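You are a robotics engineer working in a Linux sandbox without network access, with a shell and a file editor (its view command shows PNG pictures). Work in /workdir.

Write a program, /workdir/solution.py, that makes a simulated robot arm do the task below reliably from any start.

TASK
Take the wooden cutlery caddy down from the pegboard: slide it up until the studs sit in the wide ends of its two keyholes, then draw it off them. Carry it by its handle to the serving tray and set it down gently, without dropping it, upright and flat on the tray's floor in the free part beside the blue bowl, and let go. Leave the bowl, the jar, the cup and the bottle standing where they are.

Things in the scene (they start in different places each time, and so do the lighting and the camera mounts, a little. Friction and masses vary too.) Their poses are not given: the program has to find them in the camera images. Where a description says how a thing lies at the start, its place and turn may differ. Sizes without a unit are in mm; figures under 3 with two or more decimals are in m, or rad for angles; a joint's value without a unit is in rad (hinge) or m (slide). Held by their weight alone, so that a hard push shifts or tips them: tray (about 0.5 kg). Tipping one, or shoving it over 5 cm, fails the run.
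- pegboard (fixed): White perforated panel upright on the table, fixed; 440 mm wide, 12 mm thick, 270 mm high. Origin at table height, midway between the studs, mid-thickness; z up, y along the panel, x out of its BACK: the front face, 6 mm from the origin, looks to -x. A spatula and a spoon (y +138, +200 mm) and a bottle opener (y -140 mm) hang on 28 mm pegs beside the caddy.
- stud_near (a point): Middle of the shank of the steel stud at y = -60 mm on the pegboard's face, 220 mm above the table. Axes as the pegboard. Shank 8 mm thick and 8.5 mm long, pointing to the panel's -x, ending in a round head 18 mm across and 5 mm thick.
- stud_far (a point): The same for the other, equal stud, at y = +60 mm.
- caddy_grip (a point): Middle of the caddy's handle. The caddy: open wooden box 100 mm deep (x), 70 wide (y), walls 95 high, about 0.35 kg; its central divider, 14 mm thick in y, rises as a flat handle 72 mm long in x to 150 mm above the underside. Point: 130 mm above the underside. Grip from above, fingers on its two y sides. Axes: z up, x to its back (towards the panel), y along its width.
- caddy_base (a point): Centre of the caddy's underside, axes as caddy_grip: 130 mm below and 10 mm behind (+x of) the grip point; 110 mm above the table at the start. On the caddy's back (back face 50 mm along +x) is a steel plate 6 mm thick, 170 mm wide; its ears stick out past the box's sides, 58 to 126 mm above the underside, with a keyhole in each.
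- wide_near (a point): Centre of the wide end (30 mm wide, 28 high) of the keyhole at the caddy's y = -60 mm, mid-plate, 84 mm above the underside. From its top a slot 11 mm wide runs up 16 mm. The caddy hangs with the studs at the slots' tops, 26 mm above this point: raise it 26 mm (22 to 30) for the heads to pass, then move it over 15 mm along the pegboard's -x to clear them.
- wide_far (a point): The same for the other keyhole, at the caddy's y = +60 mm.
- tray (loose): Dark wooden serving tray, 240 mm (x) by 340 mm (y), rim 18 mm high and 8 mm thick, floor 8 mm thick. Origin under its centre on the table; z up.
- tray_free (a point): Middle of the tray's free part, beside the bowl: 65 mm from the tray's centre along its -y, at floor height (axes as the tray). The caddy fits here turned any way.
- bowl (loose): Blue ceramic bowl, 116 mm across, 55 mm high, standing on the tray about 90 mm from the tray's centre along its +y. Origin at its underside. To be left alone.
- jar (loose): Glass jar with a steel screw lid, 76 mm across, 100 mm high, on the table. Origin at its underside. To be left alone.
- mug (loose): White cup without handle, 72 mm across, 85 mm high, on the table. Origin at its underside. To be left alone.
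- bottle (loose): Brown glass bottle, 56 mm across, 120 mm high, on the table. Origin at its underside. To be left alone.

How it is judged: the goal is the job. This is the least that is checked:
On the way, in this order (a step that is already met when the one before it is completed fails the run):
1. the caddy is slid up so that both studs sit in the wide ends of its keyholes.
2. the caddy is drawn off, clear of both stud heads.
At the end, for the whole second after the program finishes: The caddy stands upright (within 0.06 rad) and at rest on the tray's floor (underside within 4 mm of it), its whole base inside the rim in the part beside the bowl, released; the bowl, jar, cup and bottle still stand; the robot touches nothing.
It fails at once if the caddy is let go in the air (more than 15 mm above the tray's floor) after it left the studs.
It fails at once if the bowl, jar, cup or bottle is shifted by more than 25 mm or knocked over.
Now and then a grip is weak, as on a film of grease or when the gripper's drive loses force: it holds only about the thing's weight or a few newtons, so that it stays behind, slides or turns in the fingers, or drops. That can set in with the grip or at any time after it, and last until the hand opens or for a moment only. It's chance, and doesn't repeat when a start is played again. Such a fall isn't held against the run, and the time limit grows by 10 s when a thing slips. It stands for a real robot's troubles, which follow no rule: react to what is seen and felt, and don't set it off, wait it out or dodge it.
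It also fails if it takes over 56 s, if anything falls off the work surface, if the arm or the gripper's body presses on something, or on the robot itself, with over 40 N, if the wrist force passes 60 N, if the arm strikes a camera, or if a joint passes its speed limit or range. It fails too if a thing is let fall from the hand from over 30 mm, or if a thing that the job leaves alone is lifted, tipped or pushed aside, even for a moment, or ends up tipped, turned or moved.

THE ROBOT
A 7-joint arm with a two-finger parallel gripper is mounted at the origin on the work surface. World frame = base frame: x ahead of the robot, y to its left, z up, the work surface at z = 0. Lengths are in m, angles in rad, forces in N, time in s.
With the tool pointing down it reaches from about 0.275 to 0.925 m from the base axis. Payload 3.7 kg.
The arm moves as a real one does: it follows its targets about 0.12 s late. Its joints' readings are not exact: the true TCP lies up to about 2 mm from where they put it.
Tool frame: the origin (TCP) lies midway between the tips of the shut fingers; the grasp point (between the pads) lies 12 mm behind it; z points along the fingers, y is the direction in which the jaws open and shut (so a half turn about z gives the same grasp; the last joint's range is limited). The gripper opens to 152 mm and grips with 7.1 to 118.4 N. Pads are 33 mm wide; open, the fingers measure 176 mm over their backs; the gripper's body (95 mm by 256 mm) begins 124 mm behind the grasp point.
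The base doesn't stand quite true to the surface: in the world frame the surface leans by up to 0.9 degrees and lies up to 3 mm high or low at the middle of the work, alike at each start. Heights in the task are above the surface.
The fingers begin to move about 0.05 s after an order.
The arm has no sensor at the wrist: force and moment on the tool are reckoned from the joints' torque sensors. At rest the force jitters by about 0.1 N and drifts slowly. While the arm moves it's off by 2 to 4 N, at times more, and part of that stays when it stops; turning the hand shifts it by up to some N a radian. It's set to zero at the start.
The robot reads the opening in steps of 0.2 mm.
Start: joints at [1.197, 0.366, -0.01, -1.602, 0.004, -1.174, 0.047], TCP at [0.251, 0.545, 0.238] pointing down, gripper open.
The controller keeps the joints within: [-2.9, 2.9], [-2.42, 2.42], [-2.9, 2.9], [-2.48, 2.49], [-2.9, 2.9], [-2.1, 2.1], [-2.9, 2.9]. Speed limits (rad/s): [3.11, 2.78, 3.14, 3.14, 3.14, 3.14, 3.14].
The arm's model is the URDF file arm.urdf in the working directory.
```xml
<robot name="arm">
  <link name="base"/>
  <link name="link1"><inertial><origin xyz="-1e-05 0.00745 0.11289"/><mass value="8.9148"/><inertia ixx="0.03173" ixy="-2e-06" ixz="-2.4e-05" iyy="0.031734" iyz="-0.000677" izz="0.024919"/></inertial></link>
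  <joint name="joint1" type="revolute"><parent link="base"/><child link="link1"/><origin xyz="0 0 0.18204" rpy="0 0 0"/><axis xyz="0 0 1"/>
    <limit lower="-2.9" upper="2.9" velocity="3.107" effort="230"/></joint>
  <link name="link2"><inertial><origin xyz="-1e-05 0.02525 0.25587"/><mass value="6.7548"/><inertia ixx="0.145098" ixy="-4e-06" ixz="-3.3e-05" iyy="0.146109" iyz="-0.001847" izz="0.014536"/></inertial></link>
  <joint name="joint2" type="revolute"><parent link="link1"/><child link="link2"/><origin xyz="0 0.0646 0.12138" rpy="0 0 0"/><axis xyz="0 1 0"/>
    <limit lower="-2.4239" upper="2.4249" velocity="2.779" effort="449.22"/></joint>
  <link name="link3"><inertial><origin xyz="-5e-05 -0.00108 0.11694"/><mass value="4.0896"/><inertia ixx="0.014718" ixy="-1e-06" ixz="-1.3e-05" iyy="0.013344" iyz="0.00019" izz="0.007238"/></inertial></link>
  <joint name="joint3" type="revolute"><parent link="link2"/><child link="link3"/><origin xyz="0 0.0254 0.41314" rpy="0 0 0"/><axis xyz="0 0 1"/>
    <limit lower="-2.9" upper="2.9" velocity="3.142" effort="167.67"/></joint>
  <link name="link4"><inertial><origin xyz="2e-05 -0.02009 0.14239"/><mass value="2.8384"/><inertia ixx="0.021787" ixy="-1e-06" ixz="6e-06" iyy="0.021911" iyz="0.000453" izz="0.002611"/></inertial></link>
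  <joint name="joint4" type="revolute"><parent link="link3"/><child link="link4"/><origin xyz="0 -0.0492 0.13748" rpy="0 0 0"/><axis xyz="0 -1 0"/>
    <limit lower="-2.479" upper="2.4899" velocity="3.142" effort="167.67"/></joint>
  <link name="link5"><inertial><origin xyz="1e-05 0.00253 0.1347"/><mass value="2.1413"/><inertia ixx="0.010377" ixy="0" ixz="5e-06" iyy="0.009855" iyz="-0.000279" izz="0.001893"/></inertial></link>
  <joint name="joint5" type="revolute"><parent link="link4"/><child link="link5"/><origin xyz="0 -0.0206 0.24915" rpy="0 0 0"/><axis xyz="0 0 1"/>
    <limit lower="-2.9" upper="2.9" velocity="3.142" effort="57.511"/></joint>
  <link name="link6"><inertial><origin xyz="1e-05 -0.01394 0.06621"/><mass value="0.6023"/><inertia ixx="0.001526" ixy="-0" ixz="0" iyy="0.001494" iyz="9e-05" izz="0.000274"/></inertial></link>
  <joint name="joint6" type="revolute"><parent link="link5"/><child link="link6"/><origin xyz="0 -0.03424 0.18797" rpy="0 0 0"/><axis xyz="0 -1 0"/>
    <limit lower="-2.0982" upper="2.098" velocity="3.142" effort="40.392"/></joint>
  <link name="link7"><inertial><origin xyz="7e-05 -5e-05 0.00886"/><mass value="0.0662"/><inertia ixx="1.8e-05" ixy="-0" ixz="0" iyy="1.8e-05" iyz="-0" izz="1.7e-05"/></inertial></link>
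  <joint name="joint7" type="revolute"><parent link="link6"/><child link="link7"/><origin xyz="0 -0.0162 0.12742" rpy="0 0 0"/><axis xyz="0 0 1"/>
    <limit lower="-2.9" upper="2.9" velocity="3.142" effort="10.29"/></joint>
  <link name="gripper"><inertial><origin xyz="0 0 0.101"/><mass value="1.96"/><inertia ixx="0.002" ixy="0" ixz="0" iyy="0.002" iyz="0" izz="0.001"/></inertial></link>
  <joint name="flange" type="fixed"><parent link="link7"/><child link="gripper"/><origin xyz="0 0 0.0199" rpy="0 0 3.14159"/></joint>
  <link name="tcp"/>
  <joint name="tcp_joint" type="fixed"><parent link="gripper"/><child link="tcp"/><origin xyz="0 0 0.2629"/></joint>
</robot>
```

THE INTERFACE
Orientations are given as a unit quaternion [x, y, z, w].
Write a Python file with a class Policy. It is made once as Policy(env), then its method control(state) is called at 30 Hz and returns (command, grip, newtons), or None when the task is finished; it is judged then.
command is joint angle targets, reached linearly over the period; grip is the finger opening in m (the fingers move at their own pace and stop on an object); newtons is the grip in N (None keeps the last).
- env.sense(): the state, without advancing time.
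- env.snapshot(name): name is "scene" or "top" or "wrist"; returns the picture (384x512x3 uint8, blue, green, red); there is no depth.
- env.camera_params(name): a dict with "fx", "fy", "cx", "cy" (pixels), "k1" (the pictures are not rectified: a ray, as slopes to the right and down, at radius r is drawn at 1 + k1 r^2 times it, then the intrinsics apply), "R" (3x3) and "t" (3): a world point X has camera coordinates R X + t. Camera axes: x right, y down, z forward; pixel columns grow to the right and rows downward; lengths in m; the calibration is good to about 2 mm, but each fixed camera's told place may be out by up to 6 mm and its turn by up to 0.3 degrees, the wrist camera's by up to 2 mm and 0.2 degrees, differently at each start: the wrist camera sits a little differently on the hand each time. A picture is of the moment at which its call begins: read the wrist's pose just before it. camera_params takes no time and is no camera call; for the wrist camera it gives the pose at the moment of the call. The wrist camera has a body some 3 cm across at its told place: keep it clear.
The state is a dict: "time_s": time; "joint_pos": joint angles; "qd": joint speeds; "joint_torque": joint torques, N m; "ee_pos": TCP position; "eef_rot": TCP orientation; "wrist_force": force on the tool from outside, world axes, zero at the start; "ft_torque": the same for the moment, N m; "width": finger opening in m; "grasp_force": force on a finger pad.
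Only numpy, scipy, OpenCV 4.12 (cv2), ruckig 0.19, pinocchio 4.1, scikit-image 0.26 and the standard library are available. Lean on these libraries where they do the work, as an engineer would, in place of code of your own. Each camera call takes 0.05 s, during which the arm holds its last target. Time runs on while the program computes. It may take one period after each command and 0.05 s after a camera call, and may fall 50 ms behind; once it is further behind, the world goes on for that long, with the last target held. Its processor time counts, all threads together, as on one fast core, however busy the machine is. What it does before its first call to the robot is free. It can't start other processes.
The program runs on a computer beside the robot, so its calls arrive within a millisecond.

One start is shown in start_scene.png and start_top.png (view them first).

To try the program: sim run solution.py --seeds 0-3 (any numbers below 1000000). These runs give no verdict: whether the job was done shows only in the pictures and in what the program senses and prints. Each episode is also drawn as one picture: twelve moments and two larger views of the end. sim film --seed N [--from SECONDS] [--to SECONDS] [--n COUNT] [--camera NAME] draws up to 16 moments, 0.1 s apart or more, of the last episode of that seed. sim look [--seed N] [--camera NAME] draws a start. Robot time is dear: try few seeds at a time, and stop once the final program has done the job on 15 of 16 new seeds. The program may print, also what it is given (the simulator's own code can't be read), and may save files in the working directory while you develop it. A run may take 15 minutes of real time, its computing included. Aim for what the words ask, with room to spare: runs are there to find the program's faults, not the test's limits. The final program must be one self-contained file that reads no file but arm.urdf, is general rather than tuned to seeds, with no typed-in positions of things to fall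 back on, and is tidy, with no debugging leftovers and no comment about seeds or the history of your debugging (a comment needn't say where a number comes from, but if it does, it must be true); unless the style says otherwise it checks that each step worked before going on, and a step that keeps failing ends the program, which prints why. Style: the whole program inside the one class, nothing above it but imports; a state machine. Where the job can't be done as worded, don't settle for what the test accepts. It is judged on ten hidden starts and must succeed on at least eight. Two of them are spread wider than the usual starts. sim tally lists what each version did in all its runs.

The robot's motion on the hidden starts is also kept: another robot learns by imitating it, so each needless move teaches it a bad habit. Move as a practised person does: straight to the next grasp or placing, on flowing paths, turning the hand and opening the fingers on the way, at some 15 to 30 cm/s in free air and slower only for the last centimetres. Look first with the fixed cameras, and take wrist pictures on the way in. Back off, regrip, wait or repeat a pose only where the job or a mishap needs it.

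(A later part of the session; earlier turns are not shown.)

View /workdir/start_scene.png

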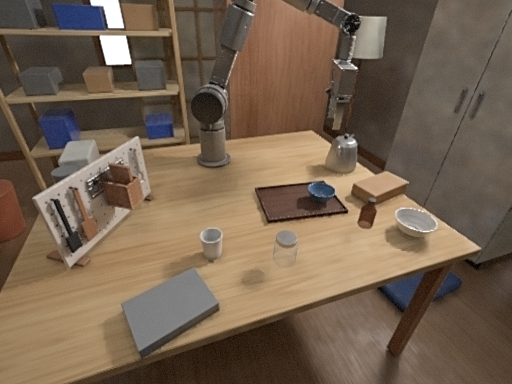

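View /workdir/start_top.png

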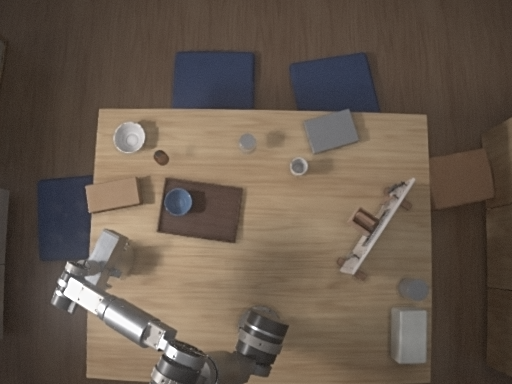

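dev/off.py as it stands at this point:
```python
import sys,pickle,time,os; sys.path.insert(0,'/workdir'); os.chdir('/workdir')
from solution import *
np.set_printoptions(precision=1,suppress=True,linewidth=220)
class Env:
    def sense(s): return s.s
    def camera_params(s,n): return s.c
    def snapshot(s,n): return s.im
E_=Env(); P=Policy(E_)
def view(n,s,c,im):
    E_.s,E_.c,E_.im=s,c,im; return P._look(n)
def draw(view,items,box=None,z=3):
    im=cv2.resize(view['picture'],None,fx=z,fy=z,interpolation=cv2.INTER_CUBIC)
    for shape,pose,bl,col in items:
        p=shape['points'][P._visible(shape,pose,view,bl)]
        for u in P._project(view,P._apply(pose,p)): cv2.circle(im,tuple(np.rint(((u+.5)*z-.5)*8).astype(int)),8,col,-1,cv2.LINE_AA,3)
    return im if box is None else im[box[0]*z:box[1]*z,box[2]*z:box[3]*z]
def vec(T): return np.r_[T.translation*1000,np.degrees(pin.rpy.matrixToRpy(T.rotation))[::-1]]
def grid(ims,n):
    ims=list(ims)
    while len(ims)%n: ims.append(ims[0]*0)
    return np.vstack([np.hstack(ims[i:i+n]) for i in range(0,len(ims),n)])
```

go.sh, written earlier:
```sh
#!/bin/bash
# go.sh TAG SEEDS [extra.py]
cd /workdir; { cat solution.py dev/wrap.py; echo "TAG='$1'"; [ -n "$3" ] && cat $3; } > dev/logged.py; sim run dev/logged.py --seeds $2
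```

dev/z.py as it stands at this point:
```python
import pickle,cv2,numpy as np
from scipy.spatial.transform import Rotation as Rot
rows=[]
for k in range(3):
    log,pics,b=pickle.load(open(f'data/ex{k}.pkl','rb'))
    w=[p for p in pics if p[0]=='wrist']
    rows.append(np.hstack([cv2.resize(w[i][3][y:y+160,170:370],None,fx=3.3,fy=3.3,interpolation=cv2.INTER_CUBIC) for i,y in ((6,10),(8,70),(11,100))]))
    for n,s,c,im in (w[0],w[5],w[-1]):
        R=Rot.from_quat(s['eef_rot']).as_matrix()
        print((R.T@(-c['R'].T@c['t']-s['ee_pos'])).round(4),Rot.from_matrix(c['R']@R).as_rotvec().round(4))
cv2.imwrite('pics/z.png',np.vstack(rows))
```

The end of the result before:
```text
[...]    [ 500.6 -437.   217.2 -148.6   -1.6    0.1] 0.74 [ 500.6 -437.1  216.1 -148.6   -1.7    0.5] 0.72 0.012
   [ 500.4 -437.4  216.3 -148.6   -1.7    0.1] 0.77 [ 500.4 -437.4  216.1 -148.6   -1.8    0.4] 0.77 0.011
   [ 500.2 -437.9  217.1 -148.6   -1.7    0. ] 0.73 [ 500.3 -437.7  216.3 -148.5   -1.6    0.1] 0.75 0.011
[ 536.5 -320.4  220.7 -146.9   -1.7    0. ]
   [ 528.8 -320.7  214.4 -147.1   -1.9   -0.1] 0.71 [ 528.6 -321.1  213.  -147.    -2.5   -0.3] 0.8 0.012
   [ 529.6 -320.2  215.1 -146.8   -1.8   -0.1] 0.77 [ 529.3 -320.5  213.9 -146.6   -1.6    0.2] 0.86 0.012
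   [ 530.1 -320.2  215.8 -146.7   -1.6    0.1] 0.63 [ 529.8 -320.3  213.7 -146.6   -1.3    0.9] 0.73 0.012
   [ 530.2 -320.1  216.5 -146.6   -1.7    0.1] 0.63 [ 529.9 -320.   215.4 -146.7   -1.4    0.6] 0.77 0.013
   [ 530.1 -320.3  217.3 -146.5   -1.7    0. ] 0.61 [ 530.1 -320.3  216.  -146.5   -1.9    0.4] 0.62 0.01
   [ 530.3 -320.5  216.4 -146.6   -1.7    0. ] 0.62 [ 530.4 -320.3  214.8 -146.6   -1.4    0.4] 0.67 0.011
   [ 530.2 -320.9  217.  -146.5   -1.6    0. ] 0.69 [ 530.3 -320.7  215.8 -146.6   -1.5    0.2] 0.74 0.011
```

```bash
cd /workdir; dev/go.sh a 0-3
```

```text
seed 0: ran (14.46 s, 0.26 s of it while the program computed)
  peaks (forces smoothed over 0.04 s; joint_speed as a share of its limit): {'wrist_N': 36.38, 'joint_speed': 0.18}
  printed:
    0.00 -> approach w=152.4 F=[0. 0. 0.]
       4.53 ['rack_shape'] [ 451.2 -467.2   -6.  -148.6    0.2    0. ] inhand [ 125.3   16.1 -231.9   -3.7    1.5   -0.1] m=0.83
       4.91 ['rack_shape'] [ 451.6 -467.6   -5.5 -148.6    0.2    0.1] inhand [  68.2   -0.9 -203.7    0.4    1.6   -0.1] m=0.74
       5.19 ['rack_shape'] [ 452.9 -467.4   -5.3 -148.6    0.6    0.2] inhand [  55.9   -0.9 -158.8    0.2    2.    -0.1] m=0.65
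    5.74 -> grasp w=59.9 F=[-4.7 -9.5  0.8]
       6.24 ['caddy_shape'] [ 493.8 -442.6  102.1 -148.5   -3.8    0.3] inhand [ 0.7  0.2 -1.3  0.  -2.6  0. ] m=0.87
    6.24 -> slide_up w=13.8 F=[ -5.5 -10.    1.3]
       7.09 ['caddy_shape'] [ 491.  -442.7  125.5 -148.6   -5.     0.1] inhand [ 1.   0.2 -2.8  0.  -3.9 -0. ] m=0.83
    7.09 -> carry w=13.8 F=[-6.2 -8.6 -5.4]
       9.24 ['caddy_shape'] [ 477.3  -65.5  147.  -122.     2.3   -0.3] inhand [-0.4  0.3 -0.7 -0.1  0.6 -0.1] m=0.62
       10.09 ['caddy_shape'] [ 430.   135.2  123.1 -106.9   10.5    0.2] inhand [-1.4  0.5  5.6 -0.1  6.8 -0. ] m=0.83
       10.41 ['caddy_shape'] [ 422.1  162.    72.4 -104.9   10.7    0.2] inhand [-1.1  0.8  6.7 -0.2  6.6 -0. ] m=0.78
    11.76 -> release w=13.8 F=[-6.3 -3.5 35.7]
    12.96 -> done w=59.9 F=[ -1.3 -11.3  -1.5]
    /workdir/data/a_429_204.pkl
seed 1: ran (12.86 s, 0.26 s of it while the program computed)
  peaks (forces smoothed over 0.04 s; joint_speed as a share of its limit): {'wrist_N': 42.11, 'joint_speed': 0.21}
  printed:
    0.00 -> approach w=152.4 F=[0. 0. 0.]
       3.86 ['rack_shape'] [ 370.5 -393.7   -6.2 -121.8    0.    -0. ] inhand [ 142.     5.2 -231.3   -4.2    1.4   -0.3] m=0.70
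       4.24 ['rack_shape'] [ 370.  -394.6   -5.6 -121.9   -0.1   -0. ] inhand [  72.    -0.6 -205.1    0.4    1.4   -0.5] m=0.65
       4.49 ['rack_shape'] [ 369.9 -395.    -4.9 -121.8   -0.1   -0. ] inhand [  58.2   -0.6 -163.8    0.3    1.5   -0.4] m=0.49
    5.04 -> grasp w=59.9 F=[-3.4  7.1  1.2]
       5.54 ['caddy_shape'] [ 400.8 -348.3  100.9 -121.8   -1.3   -0.1] inhand [ 0.3  2.2 -1.8  0.1  0.5 -0. ] m=0.85
    5.54 -> slide_up w=13.8 F=[-9.  14.6 14.8]
       6.39 ['caddy_shape'] [ 400.9 -348.3  125.9 -121.9   -1.1   -0.2] inhand [ 0.4  2.3 -1.9 -0.   0.7 -0.1] m=0.68
    6.39 -> carry w=13.8 F=[-4.3  8.9 -6. ]
       7.58 ['caddy_shape'] [ 461.2 -215.4  142.1 -112.7   -0.5    0.4] inhand [ 0.2  2.2 -0.6  0.1  1.3 -0. ] m=0.71
       8.46 ['caddy_shape'] [505.2 -14.  125.1 -91.3   5.8   0.7] inhand [-1.1  2.4  1.3 -0.   6.9 -0.1] m=0.85
       8.78 ['caddy_shape'] [508.6   2.3  66.9 -89.3   5.8   0.6] inhand [-0.9  2.5  1.1 -0.1  6.8 -0.1] m=0.83
    10.16 -> release w=13.8 F=[-13.2  10.5  42. ]
    11.36 -> done w=59.9 F=[-4.9  4.6 -1.6]
    /workdir/data/a_503_56.pkl
seed 2: ran (13.34 s, 0.24 s of it while the program computed)
  peaks (forces smoothed over 0.04 s; joint_speed as a share of its limit): {'wrist_N': 31.87, 'joint_speed': 0.21}
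  printed:
    0.00 -> approach w=152.4 F=[0. 0. 0.]
       4.04 ['rack_shape'] [ 481.2 -352.8   -5.1 -146.6    0.1    0.1] inhand [ 138.2   10.7 -231.2   -6.1    1.4   -0.1] m=0.76
       4.46 ['rack_shape'] [ 481.4 -353.1   -5.3 -146.6    0.     0.2] inhand [  68.4    0.6 -196.8    0.3    1.8    0.5] m=0.69
       4.71 ['rack_shape'] [ 483.4 -352.7   -6.1 -146.5    0.4    0.3] inhand [  55.8   -0.3 -162.9    0.4    1.9    0.1] m=0.56
    5.26 -> grasp w=59.9 F=[-2.1  0.7  0.9]
       5.76 ['caddy_shape'] [ 529.  -322.3  102.2 -146.5   -1.     0.3] inhand [-0.7 -0.2 -0.2 -0.1  0.4 -0.1] m=0.78
    5.76 -> slide_up w=13.8 F=[-4.8 -2.2  4.8]
       6.61 ['caddy_shape'] [ 527.4 -318.3  122.2 -146.4   -0.5   -0.3] inhand [-0.4 -0.1  0.6  0.1  1.  -0.1] m=0.65
    6.61 -> carry w=13.8 F=[-3.   1.4 -4.6]
       8.16 ['caddy_shape'] [ 584.4  -88.9  146.4 -125.3    5.6   -0.2] inhand [-1.7 -0.1  3.   0.2  7.  -0.1] m=0.74
       9.01 ['caddy_shape'] [ 565.3  112.5  125.4 -103.2    7.8    0.5] inhand [-8.8  0.3  6.  -0.1  8.8 -0.1] m=0.64
       9.36 ['caddy_shape'] [ 558.3  125.8   61.1 -100.7    5.9    0.2] inhand [-1.9  0.5  5.6 -0.4  6.9 -0.1] m=0.83
    10.64 -> release w=13.8 F=[-8.8 -5.8 31.3]
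    11.84 -> done w=59.9 F=[-1.3  0.2 -0.6]
    /workdir/data/a_562_178.pkl
seed 3: ran (13.47 s, 0.27 s of it while the program computed)
  peaks (forces smoothed over 0.04 s; joint_speed as a share of its limit): {'wrist_N': 24.24, 'joint_speed': 0.2}
  printed:
    0.00 -> approach w=152.4 F=[0. 0. 0.]
       4.07 ['rack_shape'] [ 375.7 -412.5   -5.3 -132.3    0.2    0.1] inhand [ 132.3    3.3 -230.3   -4.2    1.5   -0.1] m=0.71
       4.45 ['rack_shape'] [ 375.6 -412.6   -6.7 -132.4    0.2    0.2] inhand [  69.    -2.1 -205.5    0.2    1.5   -0.3] m=0.75
       4.73 ['rack_shape'] [ 376.9 -412.    -8.  -132.3    0.5    0.3] inhand [  56.3   -0.4 -159.3    0.3    1.8   -0.1] m=0.54
    5.25 -> grasp w=59.9 F=[-1.9 -0.8 -1.1]
       5.75 ['caddy_shape'] [ 412.3 -373.3  102.1 -132.4   -1.6    0.3] inhand [ 0.3  0.6  1.5 -0.1 -0.3 -0.1] m=0.81
    5.75 -> slide_up w=13.8 F=[-1.  -1.9  1. ]
       6.60 ['caddy_shape'] [ 410.  -371.8  123.8 -132.5   -2.    -0.1] inhand [ 0.5  0.7  0.8 -0.2 -0.8 -0.1] m=0.76
    6.60 -> carry w=13.8 F=[-1.8 -1.  -4.9]
       8.25 ['caddy_shape'] [ 521.  -126.7  150.  -112.5    0.6    0.6] inhand [ 0.2  1.1  3.4 -0.2  0.8 -0.1] m=0.64
       9.13 ['caddy_shape'] [567.9  92.2 126.3 -92.1   9.4   0.6] inhand [-8.1  0.9  6.  -0.1  8.6 -0.1] m=0.65
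       9.45 ['caddy_shape'] [574.3 103.3  69.8 -89.8   7.6   0.4] inhand [-1.   1.2  8.1 -0.1  6.7 -0.2] m=0.87
    10.77 -> release w=13.8 F=[-5.   1.9 23.4]
    11.97 -> done w=59.9 F=[-0.7 -2.  -2.9]
    /workdir/data/a_569_152.pkl
seed 0 drawn, picture: /workdir/pics/film_23_0.png
seed 1 drawn, picture: /workdir/pics/film_23_1.png
seed 2 drawn, picture: /workdir/pics/film_23_2.png
seed 3 drawn, picture: /workdir/pics/film_23_3.png
4 run
```

View /workdir/pics/film_23_1.png

```bash
cd /workdir; cat > dev/show.py <<'E'
from off import *
# show.py file [t0 t1]: fits drawn, log printed
def load(f): return pickle.load(open(f if f.startswith('/') else f'data/{f}.pkl','rb'))
def fits(d,box=(70,290,150,400),t0=0,t1=99,z=2):
    out=[]
    for i,st,name,g,r,m in d['fits']:
        p=d['pics'][i]
        if p[0]!='wrist' or not t0<=p[1]['time_s']<=t1: continue
        v=view(*p); im=draw(v,[(getattr(P,name),pin.SE3(r),[(pin.SE3(d['board']),[P.BOARD])] if name!='rack_shape' else [],(0,255,0))],box,z).copy()
        cv2.putText(im,f"{p[1]['time_s']:.2f} {st} {m:.2f}",(5,20),0,.6,(0,0,255),2); out.append(im)
    return out
def table(d,t0,t1,step=1):
    np.set_printoptions(precision=2,suppress=True,linewidth=220)
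    for s,st,tg,r in d['log'][::step]:
        if t0<=s['time_s']<=t1:
            R=Rotation.from_quat(s['eef_rot']).as_matrix()@P.FLIP
            print(f"{s['time_s']:.2f} {st[:7]:7} p={(s['ee_pos']*1000).round(1)} lag={((tg[:3]-s['ee_pos'])@R*1000).round(1)} F={(s['wrist_force']@R).round(1)} M={(s['ft_torque']@R)} w={s['width']*1000:.1f} g={s['grasp_force']:.1f}")
E
cat > dev/z.py <<'E'
from show import *
ims=[]
for f in ('a_429_204','a_503_56','a_562_178','a_569_152'): ims+=fits(load(f),t0=5.3)[-5:]
cv2.imwrite('pics/z.png',grid(ims,5))
d=load('a_503_56'); table(d,4.9,7.3); table(d,7.3,9.4,4); table(d,9.4,10.8)
E
python dev/z.py
```

View /workdir/pics/z.png

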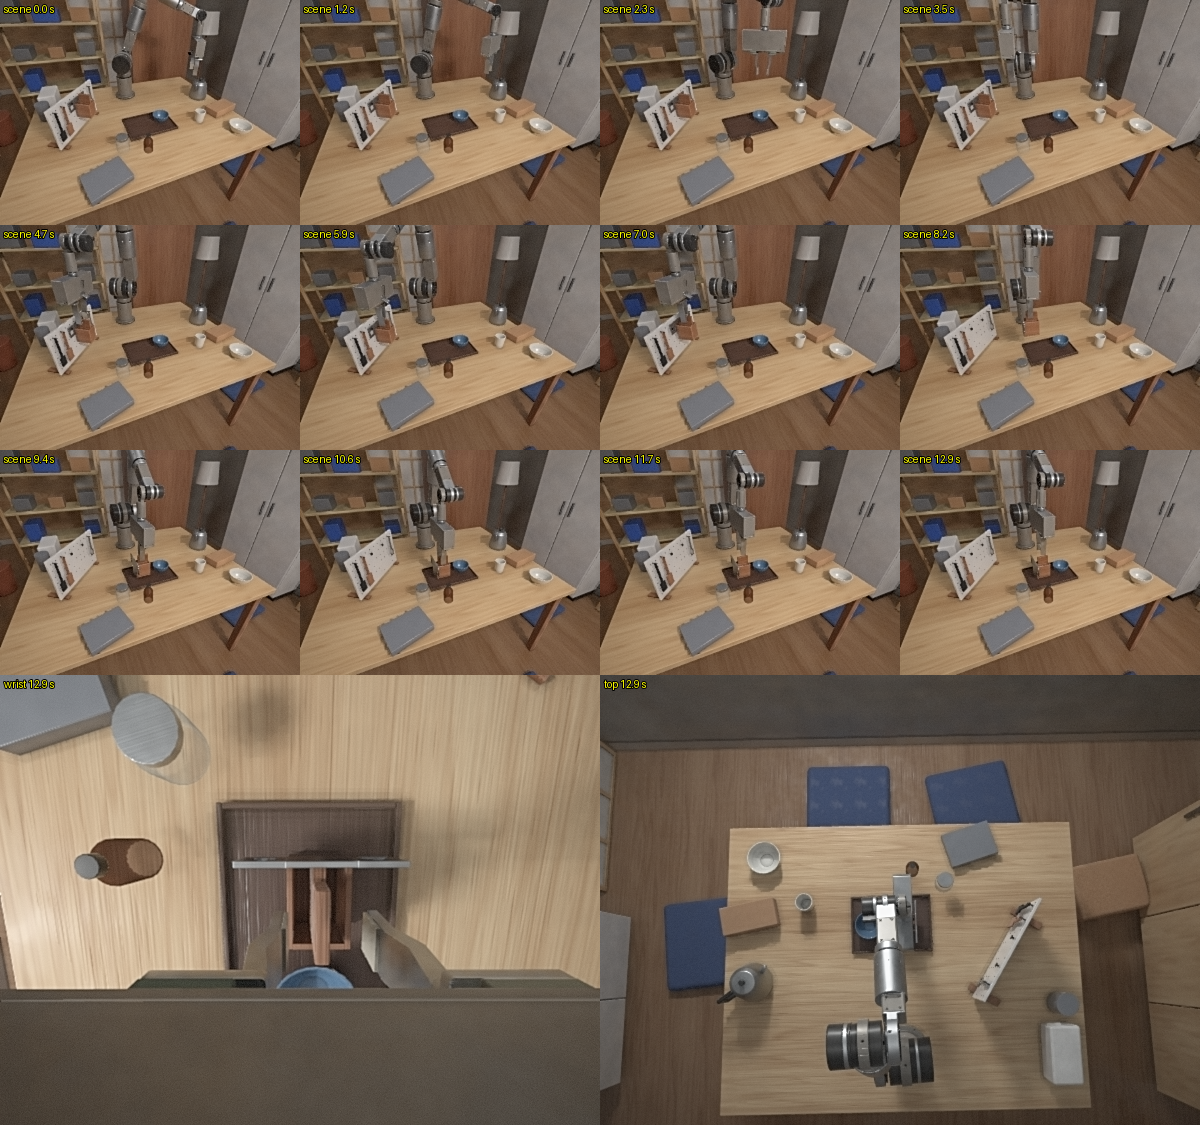

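```text
4.91 approac p=[ 401.4 -344.6  224.4] lag=[ 0.3  0.  -7.8] F=[-3.3 -6.7  1.3] M=[-0.19  0.03 -0.62] w=59.9 g=0.0
4.94 approac p=[ 401.3 -344.7  222.3] lag=[ 0.3  0.  -6.3] F=[-3.6 -6.1  1.2] M=[-0.18  0.03 -0.59] w=59.9 g=0.0
4.97 approac p=[ 401.2 -344.7  220.5] lag=[ 0.3  0.1 -4.7] F=[-3.5 -6.2  0.7] M=[-0.17  0.05 -0.58] w=59.9 g=0.0
5.01 approac p=[ 401.2 -344.7  219. ] lag=[ 0.3  0.1 -3.3] F=[-3.4 -6.3  0.8] M=[-0.18  0.04 -0.58] w=59.9 g=0.0
5.04 grasp   p=[ 401.1 -344.7  217.8] lag=[ 0.2  0.2 -2.1] F=[-4.2 -6.7  1.3] M=[-0.2   0.05 -0.63] w=59.9 g=0.0
5.08 grasp   p=[ 401.  -344.7  216.9] lag=[ 0.2  0.2 -1.3] F=[-3.7 -6.8  1. ] M=[-0.21  0.04 -0.62] w=59.9 g=0.0
5.11 grasp   p=[ 401.  -344.8  216.4] lag=[ 0.2  0.2 -0.8] F=[-4.1 -6.8  1.6] M=[-0.21  0.   -0.65] w=59.1 g=0.0
5.14 grasp   p=[ 401.1 -344.9  216.1] lag=[ 0.2  0.1 -0.5] F=[-4.5 -6.6  2. ] M=[-0.22 -0.01 -0.64] w=55.1 g=0.0
5.17 grasp   p=[ 401.1 -344.9  216. ] lag=[ 0.1  0.1 -0.3] F=[-4.4 -6.9  2.2] M=[-0.24 -0.02 -0.67] w=49.2 g=0.0
5.21 grasp   p=[ 401.2 -345.   215.9] lag=[ 0.1 -0.  -0.3] F=[-4.5 -6.9  2.4] M=[-0.23 -0.02 -0.67] w=42.6 g=0.0
5.24 grasp   p=[ 401.2 -345.   215.9] lag=[ 0.1 -0.1 -0.3] F=[-4.6 -7.1  2.3] M=[-0.22  0.   -0.67] w=35.5 g=0.0
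5.28 grasp   p=[ 401.2 -345.1  215.9] lag=[ 0.1 -0.1 -0.2] F=[-4.8 -7.   2.4] M=[-0.23  0.02 -0.66] w=28.2 g=0.0
5.31 grasp   p=[ 401.2 -345.1  215.9] lag=[ 0.  -0.1 -0.2] F=[-4.7 -7.1  2.3] M=[-0.22 -0.   -0.7 ] w=20.7 g=0.0
5.34 grasp   p=[ 400.7 -344.9  215.8] lag=[-0.   0.4 -0.2] F=[ -0.8 -25.1  14.2] M=[-3.07 -0.55 -1.  ] w=13.9 g=23.4
5.38 grasp   p=[ 400.7 -344.7  215.7] lag=[ 0.1  0.5 -0. ] F=[ -6.9 -15.9  16.1] M=[-2.61  0.51 -0.87] w=13.8 g=50.0
5.41 grasp   p=[ 400.7 -344.8  215.7] lag=[ 0.1  0.5 -0. ] F=[ -6.8 -15.4  15.2] M=[-2.5   0.59 -0.88] w=13.8 g=50.0
5.44 grasp   p=[ 400.7 -344.8  215.7] lag=[ 0.1  0.5 -0. ] F=[ -7.  -15.4  15. ] M=[-2.47  0.68 -0.87] w=13.8 g=50.0
5.47 grasp   p=[ 400.7 -344.8  215.7] lag=[ 0.1  0.5 -0. ] F=[ -7.1 -15.4  14.9] M=[-2.45  0.7  -0.86] w=13.8 g=50.0
5.51 grasp   p=[ 400.7 -344.8  215.7] lag=[ 0.   0.5 -0. ] F=[ -7.1 -15.4  15. ] M=[-2.46  0.71 -0.87] w=13.8 g=50.0
5.54 slide_u p=[ 400.7 -344.8  215.7] lag=[0.1 0.5 0. ] F=[ -7.2 -15.4  15. ] M=[-2.44  0.71 -0.88] w=13.8 g=50.0
5.62 slide_u p=[ 400.7 -344.8  215.7] lag=[0.1 0.5 0.3] F=[ -7.1 -15.4  15. ] M=[-2.45  0.71 -0.87] w=13.8 g=50.0
5.66 slide_u p=[ 400.7 -344.8  215.7] lag=[0.1 0.5 0.9] F=[ -7.1 -15.5  15. ] M=[-2.45  0.7  -0.87] w=13.8 g=50.0
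5.69 slide_u p=[ 400.7 -344.8  215.7] lag=[0.1 0.5 1.9] F=[ -7.  -15.4  15. ] M=[-2.47  0.71 -0.88] w=13.8 g=50.0
5.72 slide_u p=[ 400.7 -344.7  215.7] lag=[0.1 0.5 3.3] F=[ -7.1 -15.4  15. ] M=[-2.46  0.7  -0.86] w=13.8 g=50.0
5.76 slide_u p=[ 400.7 -344.8  215.7] lag=[0.1 0.5 5. ] F=[ -7.1 -15.4  15. ] M=[-2.45  0.71 -0.87] w=13.8 g=50.0
5.79 slide_u p=[ 400.7 -344.8  215.7] lag=[0.1 0.5 7. ] F=[ -6.6 -13.4  13.1] M=[-1.91  0.6  -0.85] w=13.8 g=50.0
5.83 slide_u p=[ 400.6 -344.7  215.7] lag=[0.2 0.6 9. ] F=[-5.8 -9.6 10.5] M=[-0.87  0.4  -0.83] w=13.8 g=50.0
5.86 slide_u p=[ 400.5 -344.7  215.7] lag=[ 0.2  0.7 10.9] F=[-4.6 -5.8  8.6] M=[ 0.21  0.16 -0.79] w=13.8 g=50.0
5.89 slide_u p=[ 400.4 -344.6  215.8] lag=[ 0.2  0.8 12.9] F=[-3.6 -3.5  4.6] M=[ 0.87 -0.15 -0.74] w=13.8 g=50.0
5.92 slide_u p=[ 399.8 -344.3  216. ] lag=[ 0.2  1.5 14.6] F=[-2.9 -5.  -1.8] M=[ 0.45 -0.34 -0.76] w=13.8 g=50.0
5.96 slide_u p=[ 398.7 -343.5  216.6] lag=[ 0.2  2.7 16.1] F=[-1.5 -6.8 -4.9] M=[-0.1  -0.43 -0.73] w=13.8 g=50.0
5.99 slide_u p=[ 397.9 -343.   217.7] lag=[ 0.2  3.7 17. ] F=[ 1.7 -3.6 -9.8] M=[ 0.89 -0.9  -0.63] w=13.8 g=50.0
6.03 slide_u p=[ 398.  -343.   219.5] lag=[ 0.2  3.5 17.2] F=[-2.  -5.5 -7.2] M=[ 0.08 -0.2  -0.69] w=13.8 g=50.0
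6.06 slide_u p=[ 398.  -343.   221.9] lag=[ 0.2  3.5 16.5] F=[-4.2 -6.2 -6.3] M=[-0.12  0.26 -0.6 ] w=13.8 g=50.0
6.09 slide_u p=[ 398.1 -343.2  224.6] lag=[ 0.1  3.3 15.2] F=[-5.  -6.8 -6.2] M=[-0.15  0.42 -0.62] w=13.8 g=50.0
6.12 slide_u p=[ 398.5 -343.5  227.5] lag=[-0.1  2.9 13.3] F=[-4.  -7.5 -6.2] M=[-0.14  0.37 -0.67] w=13.8 g=50.0
6.16 slide_u p=[ 399.  -343.8  230.4] lag=[-0.2  2.3 10.9] F=[-4.2 -7.8 -6. ] M=[-0.1   0.52 -0.73] w=13.8 g=50.0
6.19 slide_u p=[ 399.5 -344.2  233.1] lag=[-0.3  1.8  8.5] F=[-4.5 -7.7 -5.8] M=[-0.09  0.69 -0.73] w=13.8 g=50.0
6.22 slide_u p=[ 399.9 -344.5  235.5] lag=[-0.5  1.3  6.2] F=[-5.1 -7.8 -5.1] M=[-0.12  0.82 -0.76] w=13.8 g=50.0
6.26 slide_u p=[ 400.2 -344.7  237.4] lag=[-0.5  0.9  4.3] F=[-5.6 -8.1 -4.9] M=[-0.15  0.93 -0.76] w=13.8 g=50.0
6.29 slide_u p=[ 400.4 -344.9  238.8] lag=[-0.6  0.7  2.8] F=[-5.6 -8.5 -5.5] M=[-0.14  1.03 -0.81] w=13.8 g=50.0
6.33 slide_u p=[ 400.6 -345.   239.8] lag=[-0.7  0.5  1.9] F=[-5.9 -8.4 -5.6] M=[-0.17  1.09 -0.8 ] w=13.8 g=50.0
6.36 slide_u p=[ 400.6 -345.   240.4] lag=[-0.7  0.5  1.3] F=[-5.6 -8.2 -5.9] M=[-0.16  1.09 -0.75] w=13.8 g=50.0
6.39 carry   p=[ 400.6 -345.   240.8] lag=[-0.8  0.5  0.9] F=[-5.4 -8.3 -5.9] M=[-0.16  1.09 -0.77] w=13.8 g=50.0
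6.47 carry   p=[ 400.6 -345.   241. ] lag=[-1.1  0.5  0.6] F=[-5.8 -7.9 -6.5] M=[-0.13  1.14 -0.74] w=13.8 g=50.0
6.51 carry   p=[ 400.6 -345.   241.1] lag=[-1.7  0.4  0.6] F=[-5.7 -7.8 -6.3] M=[-0.14  1.13 -0.73] w=13.8 g=50.0
6.54 carry   p=[ 400.6 -345.   241.1] lag=[-2.6  0.4  0.6] F=[-5.8 -7.9 -6.4] M=[-0.14  1.13 -0.73] w=13.8 g=50.0
6.58 carry   p=[ 400.6 -345.   241.2] lag=[-3.8  0.4  0.6] F=[-6.  -7.9 -6.4] M=[-0.16  1.13 -0.71] w=13.8 g=50.0
6.61 carry   p=[ 400.6 -345.   241.2] lag=[-5.3  0.4  0.6] F=[-6.  -7.8 -6.4] M=[-0.11  1.13 -0.72] w=13.8 g=50.0
6.64 carry   p=[ 400.6 -345.   241.2] lag=[-7.   0.5  0.7] F=[-6.  -7.8 -6.3] M=[-0.1   1.14 -0.73] w=13.8 g=50.0
6.67 carry   p=[ 400.7 -344.9  241.2] lag=[-8.5  0.4  0.7] F=[-3.9 -8.  -6.3] M=[-0.15  0.66 -0.71] w=13.8 g=50.0
6.71 carry   p=[ 401.1 -344.5  241.2] lag=[-9.6  0.3  0.8] F=[-2.3 -8.2 -5.9] M=[-0.17  0.18 -0.74] w=13.8 g=50.0
6.74 carry   p=[ 401.8 -343.7  241.4] lag=[-10.4   0.1   0.6] F=[-2.6 -7.7 -5.7] M=[-0.23  0.24 -0.67] w=13.8 g=50.0
6.78 carry   p=[ 402.7 -342.6  241.6] lag=[-11.1  -0.2   0.4] F=[-2.3 -7.3 -5.1] M=[-0.16  0.17 -0.65] w=13.8 g=50.0
6.81 carry   p=[ 403.9 -341.4  242. ] lag=[-12.   -0.5   0.1] F=[-3.3 -6.7 -4.5] M=[-0.16  0.16 -0.63] w=13.8 g=50.0
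6.84 carry   p=[ 405.2 -339.9  242.3] lag=[-13.1  -0.9  -0.2] F=[-3.2 -7.6 -5.5] M=[-0.18  0.24 -0.69] w=13.8 g=50.0
6.88 carry   p=[ 406.6 -338.2  242.6] lag=[-14.6  -1.4  -0.4] F=[-2.6 -6.9 -4.8] M=[-0.14  0.16 -0.65] w=13.8 g=50.0
6.91 carry   p=[ 408.2 -336.3  242.9] lag=[-16.5  -1.9  -0.5] F=[-2.1 -7.1 -5.2] M=[-0.18  0.16 -0.62] w=13.8 g=50.0
6.94 carry   p=[ 410.1 -334.1  243.2] lag=[-18.7  -2.6  -0.7] F=[-2.7 -6.3 -4.2] M=[-0.17  0.05 -0.58] w=13.8 g=50.0
6.97 carry   p=[ 412.2 -331.6  243.5] lag=[-21.1  -3.4  -0.7] F=[-2.6 -6.5 -4.3] M=[-0.2   0.05 -0.6 ] w=13.8 g=50.0
7.01 carry   p=[ 414.6 -328.6  243.9] lag=[-23.6  -4.5  -0.8] F=[-1.3 -6.3 -4.3] M=[-0.18 -0.01 -0.56] w=13.8 g=50.0
7.04 carry   p=[ 417.4 -325.1  244.4] lag=[-26.1  -5.9  -0.8] F=[-1.3 -6.4 -5.6] M=[-0.17  0.08 -0.57] w=13.8 g=50.0
7.08 carry   p=[ 420.3 -321.   244.8] lag=[-28.6  -7.2  -0.6] F=[-0.2 -5.2 -4.3] M=[ 0.18  0.03 -0.61] w=13.8 g=50.0
7.11 carry   p=[ 423.  -316.   244.9] lag=[-30.7  -8.1  -0.1] F=[-1.2 -7.  -4.5] M=[-0.14  0.01 -0.64] w=13.8 g=50.0
7.14 carry   p=[ 425.7 -310.4  245.1] lag=[-32.6  -8.8   0.5] F=[-1.2 -6.  -4.4] M=[-0.02  0.06 -0.62] w=13.8 g=50.0
7.17 carry   p=[ 428.3 -304.2  245.3] lag=[-34.   -9.2   1.1] F=[-1.3 -6.7 -5. ] M=[-0.16  0.07 -0.59] w=13.8 g=50.0
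7.21 carry   p=[ 431.  -297.5  245.6] lag=[-35.1  -9.6   1.6] F=[-1.1 -6.8 -4.2] M=[-0.18  0.03 -0.61] w=13.8 g=50.0
7.24 carry   p=[ 433.9 -290.5  246.1] lag=[-35.7 -10.1   2.1] F=[-2.  -6.8 -5.2] M=[-0.16  0.15 -0.63] w=13.8 g=50.0
7.28 carry   p=[ 436.8 -283.2  246.8] lag=[-36.1 -10.4   2.4] F=[-2.7 -5.8 -4.6] M=[-0.12  0.15 -0.56] w=13.8 g=50.0
7.41 carry   p=[ 447.6 -252.5  250.3] lag=[-36.8 -10.9   2.9] F=[-2.9 -6.9 -4.1] M=[-0.17  0.2  -0.65] w=13.8 g=50.0
7.54 carry   p=[ 456.8 -221.1  254.6] lag=[-37.6 -10.    2.4] F=[-3.7 -6.4 -5.3] M=[-0.15  0.31 -0.6 ] w=13.8 g=50.0
7.72 carry   p=[ 466.4 -184.4  259.3] lag=[-33.4  -7.6   0.4] F=[-2.  -5.2 -3.8] M=[-0.15 -0.01 -0.52] w=13.8 g=50.0
7.86 carry   p=[ 473.2 -156.7  261.5] lag=[-38.6  -6.3  -0.4] F=[-2.6 -5.5 -4.6] M=[-0.15  0.19 -0.52] w=13.8 g=50.0
7.99 carry   p=[ 480.9 -124.4  263. ] lag=[-39.   -4.4  -3.4] F=[-3.6 -5.3 -3.2] M=[-0.18  0.15 -0.52] w=13.8 g=50.0
8.12 carry   p=[487.3 -91.5 262.5] lag=[-37.8  -1.1  -9.9] F=[-4.1 -4.6 -4.3] M=[-0.07  0.24 -0.52] w=13.8 g=50.0
8.26 carry   p=[492.6 -60.2 259.6] lag=[-30.2   1.8 -22.5] F=[-3.7 -6.8 -2.6] M=[-0.23  0.3  -0.61] w=13.8 g=50.0
8.39 carry   p=[498.9 -35.5 246.9] lag=[-20.    0.3 -35.1] F=[-6.1 -5.9 -2.4] M=[-0.18  0.35 -0.59] w=13.8 g=50.0
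8.57 carry   p=[502.4 -16.7 216.2] lag=[ -7.5  -0.9 -36.2] F=[-4.9 -5.9 -3.2] M=[-0.31  0.2  -0.52] w=13.8 g=50.0
8.71 carry   p=[505.  -11.5 192. ] lag=[ -4.   -3.2 -38.1] F=[-5.7 -4.7 -2.2] M=[-0.13  0.14 -0.54] w=13.8 g=50.0
8.89 carry   p=[504.3  -9.1 159.8] lag=[ -1.7  -2.1 -21.6] F=[-5.6 -6.  -3. ] M=[-0.32  0.03 -0.58] w=13.8 g=50.0
9.03 carry   p=[504.4  -7.9 145.1] lag=[ -0.4  -2.2 -12.8] F=[-4.3 -4.7 -4.4] M=[-0.12  0.13 -0.49] w=13.8 g=50.0
9.16 carry   p=[502.9  -7.5 135.2] lag=[ 0.1 -0.6 -5.8] F=[-4.2 -4.8 -2.8] M=[-0.21 -0.01 -0.48] w=13.8 g=50.0
9.29 carry   p=[502.8  -7.3 130.8] lag=[ 0.4 -0.5 -4.1] F=[-6.5 -5.3 -2.9] M=[-0.16  0.1  -0.56] w=13.8 g=50.0
9.43 carry   p=[502.7  -7.2 127.8] lag=[ 0.5 -0.4 -3.7] F=[-5.4 -5.4 -3.3] M=[-0.17  0.1  -0.57] w=13.8 g=50.0
9.46 carry   p=[502.7  -7.1 127. ] lag=[ 0.6 -0.3 -3.5] F=[-5.3 -4.9 -3. ] M=[-0.15  0.11 -0.52] w=13.8 g=50.0
9.49 carry   p=[502.7  -7.1 126.2] lag=[ 0.6 -0.3 -3.5] F=[-5.2 -4.6 -3.1] M=[-0.14  0.09 -0.47] w=13.8 g=50.0
9.53 carry   p=[502.6  -7.1 125.5] lag=[ 0.6 -0.3 -3.4] F=[-5.6 -4.9 -2.7] M=[-0.16  0.07 -0.52] w=13.8 g=50.0
9.56 carry   p=[502.6  -7.1 124.7] lag=[ 0.6 -0.2 -3.3] F=[-5.6 -4.8 -2.6] M=[-0.18  0.06 -0.51] w=13.8 g=50.0
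9.59 carry   p=[502.5  -7.  124. ] lag=[ 0.6 -0.2 -3.2] F=[-6.  -4.8 -2.5] M=[-0.18  0.07 -0.53] w=13.8 g=50.0
9.62 carry   p=[502.5  -7.  123.3] lag=[ 0.6 -0.2 -3.2] F=[-5.8 -4.7 -2.1] M=[-0.19  0.03 -0.51] w=13.8 g=50.0
9.66 carry   p=[502.4  -7.  122.5] lag=[ 0.6 -0.1 -3.1] F=[-5.6 -4.6 -2.1] M=[-0.18  0.02 -0.5 ] w=13.8 g=50.0
9.69 carry   p=[502.5  -7.  121.8] lag=[ 0.6 -0.1 -3.1] F=[-6.  -4.3 -2.2] M=[-0.18  0.03 -0.5 ] w=13.8 g=50.0
9.72 carry   p=[502.4  -7.  121.1] lag=[ 0.6 -0.1 -3. ] F=[-6.  -4.7 -2. ] M=[-0.18  0.01 -0.53] w=13.8 g=50.0
9.76 carry   p=[502.4  -7.  120.4] lag=[ 0.6 -0.1 -3. ] F=[-5.9 -5.2 -2. ] M=[-0.18  0.02 -0.56] w=13.8 g=50.0
9.79 carry   p=[502.4  -7.  119.8] lag=[ 0.7 -0.1 -3. ] F=[-5.4 -5.9 -2.2] M=[-0.2   0.05 -0.61] w=13.8 g=50.0
9.82 carry   p=[502.4  -7.  119.1] lag=[ 0.7 -0.1 -3. ] F=[-5.5 -5.7 -2.3] M=[-0.2   0.05 -0.59] w=13.8 g=50.0
9.86 carry   p=[502.4  -7.  118.4] lag=[ 0.7 -0.1 -3. ] F=[-5.2 -5.8 -2.8] M=[-0.17  0.06 -0.59] w=13.8 g=50.0
9.89 carry   p=[502.4  -7.  117.7] lag=[ 0.7 -0.1 -2.9] F=[-5.6 -6.1 -3.2] M=[-0.18  0.12 -0.63] w=13.8 g=50.0
9.93 carry   p=[502.4  -7.  117. ] lag=[ 0.7 -0.  -2.9] F=[-5.5 -6.2 -2.9] M=[-0.18  0.09 -0.63] w=13.8 g=50.0
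9.96 carry   p=[502.4  -7.  116.4] lag=[0. 0. 0.] F=[-5.2 -6.1  1.5] M=[-0.19  0.43 -0.57] w=13.8 g=49.9
9.99 carry   p=[502.4  -7.  116.2] lag=[ 0.  -0.   0.2] F=[-10.5 -13.2  40.2] M=[-1.92  1.26 -0.64] w=13.8 g=50.0
10.03 carry   p=[502.4  -6.9 116.2] lag=[ 0.  -0.   0.2] F=[-10.1 -13.   40.6] M=[-1.96  1.1  -0.64] w=13.8 g=50.0
10.06 carry   p=[502.4  -6.9 116.2] lag=[ 0.1 -0.   0.2] F=[-10.3 -13.1  41.7] M=[-2.02  1.14 -0.63] w=13.8 g=50.0
10.09 carry   p=[502.4  -6.9 116.2] lag=[ 0.  -0.   0.1] F=[-10.3 -13.   42. ] M=[-2.07  1.18 -0.65] w=13.8 g=50.0
10.12 carry   p=[502.4  -6.9 116.2] lag=[ 0.  -0.   0.2] F=[-10.3 -13.1  42.2] M=[-2.09  1.19 -0.63] w=13.8 g=50.0
10.16 release p=[502.4  -6.9 116.2] lag=[ 0.  -0.   0.1] F=[-10.2 -13.   42.2] M=[-2.08  1.18 -0.62] w=13.8 g=50.0
10.19 release p=[502.4  -6.9 116.2] lag=[ 0.  -0.   0.2] F=[-10.3 -13.   42.1] M=[-2.06  1.17 -0.62] w=13.8 g=50.0
10.22 release p=[502.4  -7.  116. ] lag=[ 0.  -0.   0.4] F=[-4.7 -1.4 -1.1] M=[ 0.45  0.05 -0.59] w=14.7 g=0.0
10.26 release p=[502.4  -7.  116. ] lag=[-0.  -0.1  0.4] F=[-4.4 -5.5  2. ] M=[-0.11 -0.   -0.58] w=18.8 g=0.0
10.29 release p=[502.3  -7.  115.9] lag=[0.  0.1 0.5] F=[-5.7 -7.4 -1. ] M=[-0.37  0.17 -0.57] w=24.5 g=0.0
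10.32 release p=[502.5  -7.  116. ] lag=[-0.  -0.1  0.4] F=[-4.9 -3.4  2.6] M=[ 0.12  0.06 -0.59] w=31.3 g=0.0
10.36 release p=[502.3  -7.  115.9] lag=[-0.   0.1  0.4] F=[-4.9 -7.5 -0.2] M=[-0.38  0.09 -0.57] w=38.4 g=0.0
10.39 release p=[502.4  -7.  116. ] lag=[ 0.  -0.1  0.4] F=[-5.4 -5.   1.5] M=[-0.08  0.13 -0.57] w=45.7 g=0.0
10.43 release p=[502.4  -7.  115.9] lag=[-0.  -0.   0.5] F=[-4.5 -5.3  1. ] M=[-0.13  0.01 -0.53] w=52.5 g=0.0
10.46 release p=[502.4  -7.  116. ] lag=[0.  0.  0.7] F=[-5.7 -5.7  0.9] M=[-0.2   0.13 -0.53] w=56.2 g=0.0
10.49 release p=[502.4  -7.  116. ] lag=[-0.  -0.   1.3] F=[-4.8 -5.   1.6] M=[-0.12  0.02 -0.53] w=58.2 g=0.0
10.53 release p=[502.4  -7.  116. ] lag=[ 0.  -0.   2.4] F=[-5.7 -5.4  1. ] M=[-0.17  0.11 -0.55] w=59.1 g=0.0
10.56 release p=[502.4  -7.  116. ] lag=[ 0.  -0.   4.1] F=[-5.2 -5.2  1.1] M=[-0.16  0.06 -0.56] w=59.6 g=0.0
10.59 release p=[502.4  -7.  116. ] lag=[ 0.1 -0.   6.4] F=[-5.4 -5.2  1. ] M=[-0.16  0.1  -0.54] w=59.8 g=0.0
10.62 release p=[502.4  -7.  116. ] lag=[ 0.1 -0.   9.4] F=[-5.3 -5.2  0.8] M=[-0.17  0.09 -0.53] w=59.9 g=0.0
10.66 release p=[502.2  -7.  116. ] lag=[ 0.1  0.2 13.1] F=[-5.2 -3.1  1.2] M=[ 0.06  0.1  -0.51] w=59.9 g=0.0
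10.69 release p=[500.7  -7.1 116. ] lag=[ 0.1  1.6 17.3] F=[-5.5 -3.6 -1.2] M=[ 0.02  0.17 -0.5 ] w=59.9 g=0.0
10.72 release p=[498.5  -7.2 116.7] lag=[ 0.1  3.7 21.7] F=[-4.8 -4.1 -2.2] M=[-0.17  0.14 -0.38] w=59.9 g=0.0
10.76 release p=[496.7  -7.4 118.4] lag=[ 0.   5.4 25.6] F=[-4.7 -5.  -3.4] M=[-0.2   0.2  -0.42] w=59.9 g=0.0
10.79 release p=[496.   -7.4 121.6] lag=[ 0.   6.  28.3] F=[-5.3 -5.  -2.7] M=[-0.18  0.21 -0.45] w=59.9 g=0.0
```

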